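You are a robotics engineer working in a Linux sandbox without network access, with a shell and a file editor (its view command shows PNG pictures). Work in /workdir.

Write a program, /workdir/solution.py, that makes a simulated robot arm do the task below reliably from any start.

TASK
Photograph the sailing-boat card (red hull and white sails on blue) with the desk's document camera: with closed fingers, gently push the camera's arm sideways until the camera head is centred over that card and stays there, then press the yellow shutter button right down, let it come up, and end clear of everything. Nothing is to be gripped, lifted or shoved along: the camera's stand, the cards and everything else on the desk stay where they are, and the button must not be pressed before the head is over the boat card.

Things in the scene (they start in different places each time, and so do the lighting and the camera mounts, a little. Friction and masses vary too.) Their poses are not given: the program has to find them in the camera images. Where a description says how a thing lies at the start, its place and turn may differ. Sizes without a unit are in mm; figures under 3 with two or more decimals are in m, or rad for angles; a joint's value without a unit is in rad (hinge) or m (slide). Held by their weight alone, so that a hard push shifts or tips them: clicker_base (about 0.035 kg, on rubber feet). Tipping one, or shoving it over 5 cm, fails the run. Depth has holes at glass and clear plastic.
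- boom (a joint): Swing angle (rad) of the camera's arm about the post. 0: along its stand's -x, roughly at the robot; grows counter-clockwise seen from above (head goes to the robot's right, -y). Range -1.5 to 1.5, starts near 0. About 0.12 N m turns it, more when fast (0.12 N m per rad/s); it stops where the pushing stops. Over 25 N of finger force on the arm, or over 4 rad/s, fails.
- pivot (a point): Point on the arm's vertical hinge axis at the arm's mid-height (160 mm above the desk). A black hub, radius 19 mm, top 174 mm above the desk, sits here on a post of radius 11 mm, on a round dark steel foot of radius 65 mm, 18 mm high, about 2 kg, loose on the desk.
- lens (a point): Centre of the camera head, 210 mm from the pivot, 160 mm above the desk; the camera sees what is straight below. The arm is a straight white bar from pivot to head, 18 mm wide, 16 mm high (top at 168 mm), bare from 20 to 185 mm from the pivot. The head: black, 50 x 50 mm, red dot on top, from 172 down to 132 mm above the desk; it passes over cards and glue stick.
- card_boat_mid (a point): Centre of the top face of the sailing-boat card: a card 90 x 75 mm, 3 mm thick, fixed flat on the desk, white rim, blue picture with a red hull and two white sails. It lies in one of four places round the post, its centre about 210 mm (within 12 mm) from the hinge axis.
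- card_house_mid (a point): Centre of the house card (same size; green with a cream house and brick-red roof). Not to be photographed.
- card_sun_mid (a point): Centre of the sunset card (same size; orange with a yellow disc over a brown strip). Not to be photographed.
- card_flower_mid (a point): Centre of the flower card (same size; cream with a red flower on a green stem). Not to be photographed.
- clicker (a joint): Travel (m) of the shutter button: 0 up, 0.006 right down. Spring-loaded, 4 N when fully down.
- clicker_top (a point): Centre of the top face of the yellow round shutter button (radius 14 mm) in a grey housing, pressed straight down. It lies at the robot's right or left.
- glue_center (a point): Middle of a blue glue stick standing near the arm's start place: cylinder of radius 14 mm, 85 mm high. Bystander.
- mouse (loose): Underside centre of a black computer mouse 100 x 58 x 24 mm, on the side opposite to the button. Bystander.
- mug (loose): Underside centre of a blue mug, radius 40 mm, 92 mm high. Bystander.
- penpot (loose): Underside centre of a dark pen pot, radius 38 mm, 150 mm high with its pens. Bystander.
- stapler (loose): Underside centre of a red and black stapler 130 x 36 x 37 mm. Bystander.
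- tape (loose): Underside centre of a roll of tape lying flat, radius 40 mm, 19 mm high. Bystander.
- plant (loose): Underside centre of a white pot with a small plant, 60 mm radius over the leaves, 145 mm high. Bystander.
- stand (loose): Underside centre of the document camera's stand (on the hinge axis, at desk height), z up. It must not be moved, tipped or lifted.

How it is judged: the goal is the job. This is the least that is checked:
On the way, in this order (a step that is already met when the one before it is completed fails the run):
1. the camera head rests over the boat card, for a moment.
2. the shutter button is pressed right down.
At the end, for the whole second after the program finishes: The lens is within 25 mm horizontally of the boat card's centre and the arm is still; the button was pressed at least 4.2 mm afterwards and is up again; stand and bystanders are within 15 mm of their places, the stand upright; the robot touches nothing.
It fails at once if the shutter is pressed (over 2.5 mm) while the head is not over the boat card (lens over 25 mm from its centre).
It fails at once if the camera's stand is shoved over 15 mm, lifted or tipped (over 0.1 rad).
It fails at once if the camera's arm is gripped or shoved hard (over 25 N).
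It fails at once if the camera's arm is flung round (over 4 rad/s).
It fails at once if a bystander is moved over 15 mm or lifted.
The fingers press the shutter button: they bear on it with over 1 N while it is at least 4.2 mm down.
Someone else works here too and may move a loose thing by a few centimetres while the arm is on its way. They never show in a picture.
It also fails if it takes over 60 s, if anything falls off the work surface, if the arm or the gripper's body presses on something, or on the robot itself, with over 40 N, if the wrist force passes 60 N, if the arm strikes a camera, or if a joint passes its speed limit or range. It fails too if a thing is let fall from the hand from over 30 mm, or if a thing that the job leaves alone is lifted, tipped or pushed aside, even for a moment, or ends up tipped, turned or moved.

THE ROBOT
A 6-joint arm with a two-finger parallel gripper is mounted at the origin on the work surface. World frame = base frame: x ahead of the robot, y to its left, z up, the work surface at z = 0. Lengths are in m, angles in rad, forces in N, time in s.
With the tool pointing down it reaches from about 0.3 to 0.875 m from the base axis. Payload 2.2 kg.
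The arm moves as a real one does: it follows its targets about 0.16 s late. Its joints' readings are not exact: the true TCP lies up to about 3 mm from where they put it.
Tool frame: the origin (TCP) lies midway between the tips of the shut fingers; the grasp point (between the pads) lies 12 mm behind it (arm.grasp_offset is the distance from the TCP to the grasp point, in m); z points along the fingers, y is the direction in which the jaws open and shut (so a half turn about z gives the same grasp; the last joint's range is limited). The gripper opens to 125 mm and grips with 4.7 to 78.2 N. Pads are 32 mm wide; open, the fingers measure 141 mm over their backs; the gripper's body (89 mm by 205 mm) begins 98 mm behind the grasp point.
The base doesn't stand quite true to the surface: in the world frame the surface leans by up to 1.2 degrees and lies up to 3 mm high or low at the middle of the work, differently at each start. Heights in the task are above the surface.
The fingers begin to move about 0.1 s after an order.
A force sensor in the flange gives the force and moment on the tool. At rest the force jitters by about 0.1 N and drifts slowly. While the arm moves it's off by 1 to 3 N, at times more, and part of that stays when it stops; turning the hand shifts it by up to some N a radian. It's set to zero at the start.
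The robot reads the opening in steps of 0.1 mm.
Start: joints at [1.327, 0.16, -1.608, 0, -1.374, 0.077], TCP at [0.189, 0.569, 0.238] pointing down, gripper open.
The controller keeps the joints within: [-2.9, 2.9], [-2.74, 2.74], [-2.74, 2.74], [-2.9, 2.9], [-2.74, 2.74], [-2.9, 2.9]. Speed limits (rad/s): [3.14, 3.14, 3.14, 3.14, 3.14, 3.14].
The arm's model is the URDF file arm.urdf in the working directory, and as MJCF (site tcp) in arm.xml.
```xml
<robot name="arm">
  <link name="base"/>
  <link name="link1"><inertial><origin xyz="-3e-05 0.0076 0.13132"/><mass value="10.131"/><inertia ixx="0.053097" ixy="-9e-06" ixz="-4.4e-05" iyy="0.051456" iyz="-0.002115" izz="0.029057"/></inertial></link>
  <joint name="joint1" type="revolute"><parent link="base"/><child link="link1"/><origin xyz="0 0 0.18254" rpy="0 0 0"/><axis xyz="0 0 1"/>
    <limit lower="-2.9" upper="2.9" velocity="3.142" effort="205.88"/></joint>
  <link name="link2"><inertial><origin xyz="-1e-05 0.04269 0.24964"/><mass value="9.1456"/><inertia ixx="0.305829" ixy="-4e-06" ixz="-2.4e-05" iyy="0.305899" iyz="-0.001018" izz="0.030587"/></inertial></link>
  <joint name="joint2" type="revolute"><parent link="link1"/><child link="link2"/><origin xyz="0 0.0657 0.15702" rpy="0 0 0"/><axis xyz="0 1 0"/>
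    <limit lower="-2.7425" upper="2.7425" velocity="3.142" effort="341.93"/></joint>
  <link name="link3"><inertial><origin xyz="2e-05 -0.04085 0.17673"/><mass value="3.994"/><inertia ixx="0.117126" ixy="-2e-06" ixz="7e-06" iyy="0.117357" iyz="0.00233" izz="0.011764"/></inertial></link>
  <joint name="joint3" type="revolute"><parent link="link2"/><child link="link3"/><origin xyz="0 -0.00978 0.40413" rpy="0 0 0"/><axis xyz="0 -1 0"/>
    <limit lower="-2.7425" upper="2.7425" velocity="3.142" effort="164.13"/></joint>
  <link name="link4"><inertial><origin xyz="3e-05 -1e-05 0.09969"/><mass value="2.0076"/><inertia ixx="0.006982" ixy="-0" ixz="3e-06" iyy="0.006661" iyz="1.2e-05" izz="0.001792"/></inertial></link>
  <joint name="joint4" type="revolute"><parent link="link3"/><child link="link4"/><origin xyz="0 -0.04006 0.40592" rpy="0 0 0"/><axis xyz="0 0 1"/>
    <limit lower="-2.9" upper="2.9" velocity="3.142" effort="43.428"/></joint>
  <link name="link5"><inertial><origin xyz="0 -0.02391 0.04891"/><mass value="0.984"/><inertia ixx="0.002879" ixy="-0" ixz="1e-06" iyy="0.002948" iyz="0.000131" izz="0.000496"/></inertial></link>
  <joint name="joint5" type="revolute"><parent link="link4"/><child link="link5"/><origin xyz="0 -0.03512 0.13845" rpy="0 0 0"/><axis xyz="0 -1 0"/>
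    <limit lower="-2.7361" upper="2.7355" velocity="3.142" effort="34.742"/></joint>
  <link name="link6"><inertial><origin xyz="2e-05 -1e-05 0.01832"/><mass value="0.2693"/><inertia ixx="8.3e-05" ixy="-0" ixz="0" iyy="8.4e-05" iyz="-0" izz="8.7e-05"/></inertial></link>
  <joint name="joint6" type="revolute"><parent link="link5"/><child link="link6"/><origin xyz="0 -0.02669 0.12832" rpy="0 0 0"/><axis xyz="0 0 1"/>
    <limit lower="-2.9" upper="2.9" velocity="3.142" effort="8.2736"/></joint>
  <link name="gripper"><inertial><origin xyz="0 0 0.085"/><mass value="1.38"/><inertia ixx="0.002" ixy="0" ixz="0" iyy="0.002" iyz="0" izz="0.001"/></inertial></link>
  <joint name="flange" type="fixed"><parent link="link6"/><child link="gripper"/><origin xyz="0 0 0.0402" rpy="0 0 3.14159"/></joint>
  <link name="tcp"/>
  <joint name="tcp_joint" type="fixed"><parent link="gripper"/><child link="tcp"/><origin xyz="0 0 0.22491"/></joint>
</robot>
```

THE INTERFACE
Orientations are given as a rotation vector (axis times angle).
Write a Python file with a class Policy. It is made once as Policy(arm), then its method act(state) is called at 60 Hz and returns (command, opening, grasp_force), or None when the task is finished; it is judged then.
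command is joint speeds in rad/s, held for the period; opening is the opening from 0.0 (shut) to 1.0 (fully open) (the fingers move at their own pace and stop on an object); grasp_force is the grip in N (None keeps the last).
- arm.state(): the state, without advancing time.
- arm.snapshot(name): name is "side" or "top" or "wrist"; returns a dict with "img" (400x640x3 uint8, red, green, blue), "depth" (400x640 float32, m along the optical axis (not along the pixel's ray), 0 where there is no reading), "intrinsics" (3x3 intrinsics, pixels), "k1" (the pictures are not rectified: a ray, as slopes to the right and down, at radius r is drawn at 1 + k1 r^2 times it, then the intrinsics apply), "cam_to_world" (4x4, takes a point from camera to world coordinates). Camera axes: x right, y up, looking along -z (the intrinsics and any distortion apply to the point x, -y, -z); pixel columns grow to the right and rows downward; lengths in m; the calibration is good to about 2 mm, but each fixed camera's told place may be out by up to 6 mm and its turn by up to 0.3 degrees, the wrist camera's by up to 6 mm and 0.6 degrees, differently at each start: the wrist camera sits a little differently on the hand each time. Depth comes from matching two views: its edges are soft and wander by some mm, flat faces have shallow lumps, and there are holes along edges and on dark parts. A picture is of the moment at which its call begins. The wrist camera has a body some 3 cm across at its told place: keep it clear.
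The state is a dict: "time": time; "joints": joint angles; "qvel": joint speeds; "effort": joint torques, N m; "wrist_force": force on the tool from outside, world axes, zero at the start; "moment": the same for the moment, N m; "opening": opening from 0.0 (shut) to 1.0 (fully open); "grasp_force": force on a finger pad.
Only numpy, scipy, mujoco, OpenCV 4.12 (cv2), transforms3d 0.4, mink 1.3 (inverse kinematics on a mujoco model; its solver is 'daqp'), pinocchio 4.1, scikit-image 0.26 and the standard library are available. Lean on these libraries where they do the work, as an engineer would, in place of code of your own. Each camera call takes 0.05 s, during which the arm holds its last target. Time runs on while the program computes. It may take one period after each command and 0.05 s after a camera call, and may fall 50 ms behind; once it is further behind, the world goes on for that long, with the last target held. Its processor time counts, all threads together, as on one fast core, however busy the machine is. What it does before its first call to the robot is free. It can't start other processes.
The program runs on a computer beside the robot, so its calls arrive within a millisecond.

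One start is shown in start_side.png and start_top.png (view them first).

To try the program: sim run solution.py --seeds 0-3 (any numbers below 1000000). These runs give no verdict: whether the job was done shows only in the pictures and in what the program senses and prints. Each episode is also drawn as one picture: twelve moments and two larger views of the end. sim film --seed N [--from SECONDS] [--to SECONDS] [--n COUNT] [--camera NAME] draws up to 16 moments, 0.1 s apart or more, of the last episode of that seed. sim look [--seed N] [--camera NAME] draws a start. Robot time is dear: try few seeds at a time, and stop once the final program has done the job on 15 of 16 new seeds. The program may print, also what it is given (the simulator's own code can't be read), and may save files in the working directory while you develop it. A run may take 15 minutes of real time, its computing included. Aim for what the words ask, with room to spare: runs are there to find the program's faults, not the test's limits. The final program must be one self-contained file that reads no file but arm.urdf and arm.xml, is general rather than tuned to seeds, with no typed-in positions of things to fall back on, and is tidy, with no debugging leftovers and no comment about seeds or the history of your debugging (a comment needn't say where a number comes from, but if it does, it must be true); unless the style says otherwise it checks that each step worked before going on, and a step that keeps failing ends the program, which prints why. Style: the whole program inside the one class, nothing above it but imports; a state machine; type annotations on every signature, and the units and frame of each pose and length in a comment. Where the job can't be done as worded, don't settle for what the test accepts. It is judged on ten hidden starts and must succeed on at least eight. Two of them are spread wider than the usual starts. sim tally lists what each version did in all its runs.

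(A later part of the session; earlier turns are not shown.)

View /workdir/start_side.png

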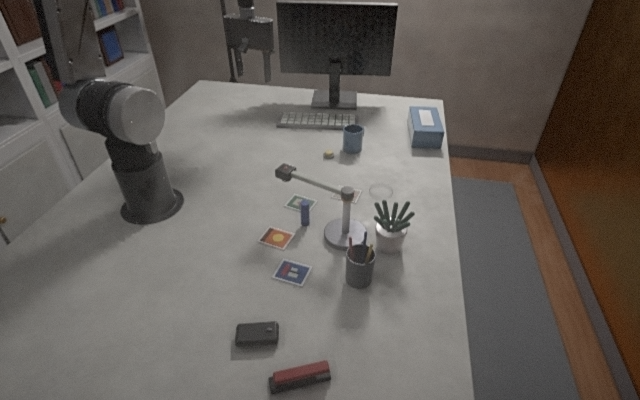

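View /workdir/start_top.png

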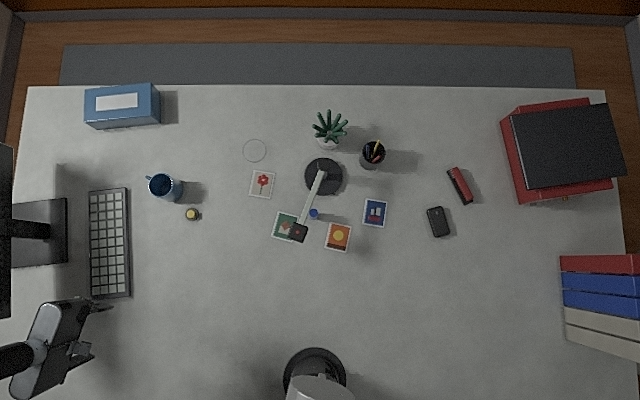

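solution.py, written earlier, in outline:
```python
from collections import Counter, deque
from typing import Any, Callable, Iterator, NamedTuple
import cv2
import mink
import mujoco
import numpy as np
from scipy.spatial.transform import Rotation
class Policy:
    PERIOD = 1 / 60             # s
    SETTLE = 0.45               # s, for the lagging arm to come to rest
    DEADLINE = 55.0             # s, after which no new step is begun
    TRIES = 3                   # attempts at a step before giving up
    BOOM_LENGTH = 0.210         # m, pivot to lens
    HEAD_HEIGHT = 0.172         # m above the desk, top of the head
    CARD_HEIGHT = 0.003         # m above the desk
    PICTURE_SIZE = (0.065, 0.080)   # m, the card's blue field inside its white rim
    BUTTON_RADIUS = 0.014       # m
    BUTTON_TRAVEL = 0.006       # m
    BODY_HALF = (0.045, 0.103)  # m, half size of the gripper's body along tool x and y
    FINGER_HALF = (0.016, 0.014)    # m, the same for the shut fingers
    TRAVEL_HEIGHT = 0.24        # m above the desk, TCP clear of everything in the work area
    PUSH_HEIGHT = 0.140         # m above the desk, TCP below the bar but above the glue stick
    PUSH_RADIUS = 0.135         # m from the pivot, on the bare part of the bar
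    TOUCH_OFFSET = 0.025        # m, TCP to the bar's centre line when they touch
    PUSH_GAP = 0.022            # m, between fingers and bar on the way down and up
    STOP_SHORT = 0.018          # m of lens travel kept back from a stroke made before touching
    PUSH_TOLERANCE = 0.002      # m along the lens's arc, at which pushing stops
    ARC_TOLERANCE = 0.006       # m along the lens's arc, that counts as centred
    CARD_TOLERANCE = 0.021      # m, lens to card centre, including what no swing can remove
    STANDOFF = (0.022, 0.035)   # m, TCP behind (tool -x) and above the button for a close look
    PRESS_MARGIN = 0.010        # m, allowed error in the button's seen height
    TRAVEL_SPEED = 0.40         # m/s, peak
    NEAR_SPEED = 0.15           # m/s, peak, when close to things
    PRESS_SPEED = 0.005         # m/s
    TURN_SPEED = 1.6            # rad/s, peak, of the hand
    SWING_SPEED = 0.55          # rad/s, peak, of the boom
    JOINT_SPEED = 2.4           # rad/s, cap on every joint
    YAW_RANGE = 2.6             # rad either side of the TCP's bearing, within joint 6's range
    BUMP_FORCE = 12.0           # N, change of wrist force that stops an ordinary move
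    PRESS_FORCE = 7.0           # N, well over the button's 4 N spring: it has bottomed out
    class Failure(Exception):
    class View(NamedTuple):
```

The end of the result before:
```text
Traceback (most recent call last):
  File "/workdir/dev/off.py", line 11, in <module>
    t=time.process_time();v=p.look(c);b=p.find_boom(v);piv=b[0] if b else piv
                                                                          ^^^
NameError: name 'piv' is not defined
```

```bash
cd /workdir; cat > dev/col.py <<'E'
import sys,time;sys.path.insert(0,'.')
from solution import Policy
import pickle,glob,numpy as np,cv2
np.set_printoptions(precision=3,suppress=True,linewidth=200)
class A:
    def snapshot(s,n): return s.d[n]
a=A();p=Policy(a)
for f in sorted(glob.glob('dev/g_*')):
    a.d=pickle.load(open(f,'rb'));v=p.look('top');print(f,v.desk,v.heights.shape)
    for px in p.blobs(p.coloured(v,0.,30.,.2)&(v.heights>.14)&(np.abs(v.places[...,1])<.4),1):
        print('  ',len(px[0]),np.mean(px,1),np.median(v.hsv[px],0),v.hsv[px][:,1].max(),np.nanmedian(v.heights[px]))
E
python dev/col.py
```

```text
dev/g_0_930.pkl [-0.018  0.004  0.01 ] (400, 640)
   30 [224.633 308.467] [1.728 0.268 0.478] 0.3142856 0.17202595
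dev/g_1_928.pkl [-0.002  0.013  0.007] (400, 640)
   31 [231.484 285.548] [354.9     0.273   0.475] 0.35294107 0.17189404
dev/g_2_2765.pkl [-0.013 -0.004  0.009] (400, 640)
   29 [244.103 294.897] [0.    0.256 0.534] 0.30089733 0.17279688
dev/g_3_2768.pkl [ 0.02   0.003 -0.015] (400, 640)
   29 [242.414 294.138] [354.583   0.271   0.6  ] 0.3143649 0.174011
dev/g_4_2764.pkl [ 0.006  0.014 -0.001] (400, 640)
   29 [219.759 332.552] [1.451 0.277 0.375] 0.38964784 0.1702474
dev/g_5_2769.pkl [-0.001  0.018 -0.001] (400, 640)
   31 [220.065 279.419] [357.416   0.286   0.437] 0.3629976 0.17317863
dev/g_6_3471.pkl [ 0.013  0.015 -0.003] (400, 640)
   35 [226.229 320.429] [357.468   0.293   0.444] 0.37005082 0.17161886
dev/g_7_3468.pkl [-0.013 -0.001  0.013] (400, 640)
   9 [237. 298.] [0.    0.209 0.617] 0.22696948 0.17570084
dev/g_8_3477.pkl [-0.012 -0.008 -0.005] (400, 640)
   29 [247.517 351.552] [353.223   0.257   0.403] 0.3117377 0.17402768
   2 [253.5 358. ] [17.942  0.403  0.43 ] 0.59224105 0.15215653
dev/g_9_3472.pkl [-0.008 -0.001  0.007] (400, 640)
   35 [251.286 336.4  ] [353.695   0.297   0.46 ] 0.37941566 0.17266905
```

```bash
cd /workdir; cat > dev/col.py <<'E'
import sys,time;sys.path.insert(0,'.')
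from solution import Policy
import pickle,glob,numpy as np,cv2
np.set_printoptions(precision=3,suppress=True,linewidth=200)
class A:
    def snapshot(s,n): return s.d[n]
a=A();p=Policy(a);rows=[]
for f in sorted(glob.glob('dev/g_*')):
    a.d=pickle.load(open(f,'rb'));v=p.look('top');print(f)
    ch=v.hsv[...,1]*v.hsv[...,2]
    for nm,m in (('red',p.coloured(v,0.,30.,.12)&(v.heights>.158)&(ch>.06)),('blue',p.coloured(v,220,40,.25)&(v.heights<.015)),('yel',p.coloured(v,52,20,.3)&(v.heights<.04)),('or',p.coloured(v,22,12,.45)&(v.heights<.015))):
      for px in p.blobs(m&(np.abs(v.places[...,1])<.55)&(v.heights>-.02),3 if nm=='red' else 25):
        print('  ',nm,len(px[0]),np.mean(px,1).round(),np.median(v.hsv[px],0),ch[px].max().round(2),np.nanmedian(v.heights[px]).round(3))
    rows.append(np.hstack([a.d['top']['img'][130:290,160:450,::-1],cv2.applyColorMap((ch[130:290,160:450]*600).clip(0,255).astype('u1'),cv2.COLORMAP_TURBO)]))
cv2.imwrite('dev/m.png',cv2.resize(np.hstack([np.vstack(rows[:5]),np.vstack(rows[5:])]),None,fx=1.7,fy=1.7))
E
python dev/col.py
```

View /workdir/dev/m.png

```text
dev/g_0_930.pkl
   red 35 [225. 308.] [2.549 0.257 0.448] 0.24 0.172
   blue 114 [201. 183.] [210.087   0.622   0.306] 0.22 0.005
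   blue 250 [237. 238.] [220.078   0.429   0.657] 0.4 0.001
   yel 92 [240. 285.] [43.068  0.511  0.985] 0.55 0.004
   yel 82 [279. 421.] [55.369  0.361  0.892] 0.52 0.02
   or 250 [241. 285.] [21.007  0.554  0.881] 0.58 0.004
dev/g_1_928.pkl
   red 33 [232. 285.] [354.776   0.273   0.475] 0.26 0.172
   blue 88 [203. 160.] [212.769   0.616   0.358] 0.25 0.009
   blue 291 [229. 311.] [221.284   0.463   0.746] 0.46 0.004
   yel 96 [225. 252.] [42.745  0.481  1.273] 0.67 0.003
   yel 35 [233. 172.] [53.763  0.371  1.36 ] 0.56 0.016
   or 247 [226. 252.] [23.068  0.548  1.129] 0.7 0.003
dev/g_2_2765.pkl
   red 38 [244. 295.] [0.    0.248 0.47 ] 0.24 0.173
   blue 87 [199. 173.] [211.182   0.585   0.292] 0.22 0.008
   blue 249 [246. 270.] [217.503   0.446   0.708] 0.44 0.005
   yel 78 [232. 321.] [40.655  0.534  0.846] 0.6 0.004
   yel 45 [249. 186.] [50.093  0.347  1.278] 0.52 0.018
   or 262 [233. 321.] [20.933  0.554  0.88 ] 0.63 0.002
dev/g_3_2768.pkl
   red 39 [242. 294.] [354.1     0.261   0.454] 0.26 0.174
   blue 99 [197. 176.] [214.227   0.527   0.349] 0.24 0.005
   blue 261 [237. 326.] [221.855   0.458   0.659] 0.43 0.005
   yel 70 [205. 358.] [37.909  0.529  1.054] 0.61 0.002
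   yel 64 [219. 429.] [44.092  0.362  1.054] 0.54 0.011
   or 264 [207. 358.] [21.276  0.563  0.923] 0.64 0.002
dev/g_4_2764.pkl
   red 31 [220. 332.] [1.473 0.272 0.406] 0.2 0.17
   blue 243 [209. 307.] [221.251   0.484   0.504] 0.35 0.005
   yel 80 [206. 398.] [40.393  0.559  0.988] 0.61 0.007
   yel 81 [220. 231.] [48.041  0.372  1.076] 0.6 0.017
   or 276 [207. 397.] [23.548  0.592  0.841] 0.63 0.004
dev/g_5_2769.pkl
   red 38 [220. 280.] [357.306   0.279   0.412] 0.24 0.173
   blue 256 [194. 352.] [222.167   0.475   0.6  ] 0.42 0.004
   blue 58 [200. 164.] [213.019   0.664   0.308] 0.23 0.009
   yel 60 [180. 238.] [39.458  0.484  1.277] 0.65 0.004
   yel 79 [228. 228.] [45.819  0.372  0.992] 0.57 0.015
   or 214 [180. 238.] [19.749  0.532  1.118] 0.66 0.004
dev/g_6_3471.pkl
   red 42 [226. 320.] [356.358   0.281   0.422] 0.27 0.171
   blue 249 [175. 279.] [221.679   0.471   0.679] 0.44 0.004
   blue 70 [205. 169.] [215.983   0.632   0.306] 0.22 0.009
   yel 85 [208. 390.] [41.007  0.534  0.904] 0.52 0.002
   yel 94 [251. 437.] [50.243  0.366  0.867] 0.52 0.013
   or 278 [210. 389.] [22.093  0.578  0.815] 0.55 0.004
dev/g_7_3468.pkl
   red 28 [237. 298.] [1.447 0.195 0.492] 0.16 0.175
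   blue 36 [198. 171.] [215.662   0.275   0.411] 0.13 0.005
   blue 100 [228. 279.] [221.709   0.282   0.547] 0.18 0.001
   yel 86 [232. 333.] [40.571  0.459  1.051] 0.51 0.006
   yel 29 [254. 431.] [49.272  0.384  1.031] 0.46 0.019
   or 163 [231. 332.] [24.2    0.504  0.914] 0.52 0.002
dev/g_8_3477.pkl
   red 32 [248. 352.] [353.014   0.256   0.399] 0.2 0.174
   blue 57 [211. 168.] [218.048   0.659   0.283] 0.22 0.006
   blue 267 [231. 411.] [222.654   0.471   0.567] 0.42 0.001
   yel 52 [231. 202.] [43.696  0.378  1.198] 0.57 0.017
   yel 68 [252. 370.] [38.602  0.525  1.147] 0.62 0.004
   or 288 [254. 370.] [20.447  0.568  1.023] 0.66 0.004
dev/g_9_3472.pkl
   red 43 [251. 336.] [352.706   0.279   0.421] 0.26 0.172
   blue 81 [204. 174.] [215.246   0.633   0.281] 0.21 0.007
   blue 232 [243. 363.] [222.151   0.441   0.479] 0.27 0.005
   yel 88 [207. 389.] [41.377  0.507  1.067] 0.6 0.005
   yel 45 [275. 213.] [52.288  0.371  1.254] 0.57 0.019
   or 260 [209. 389.] [22.059  0.579  0.881] 0.61 0.004
```

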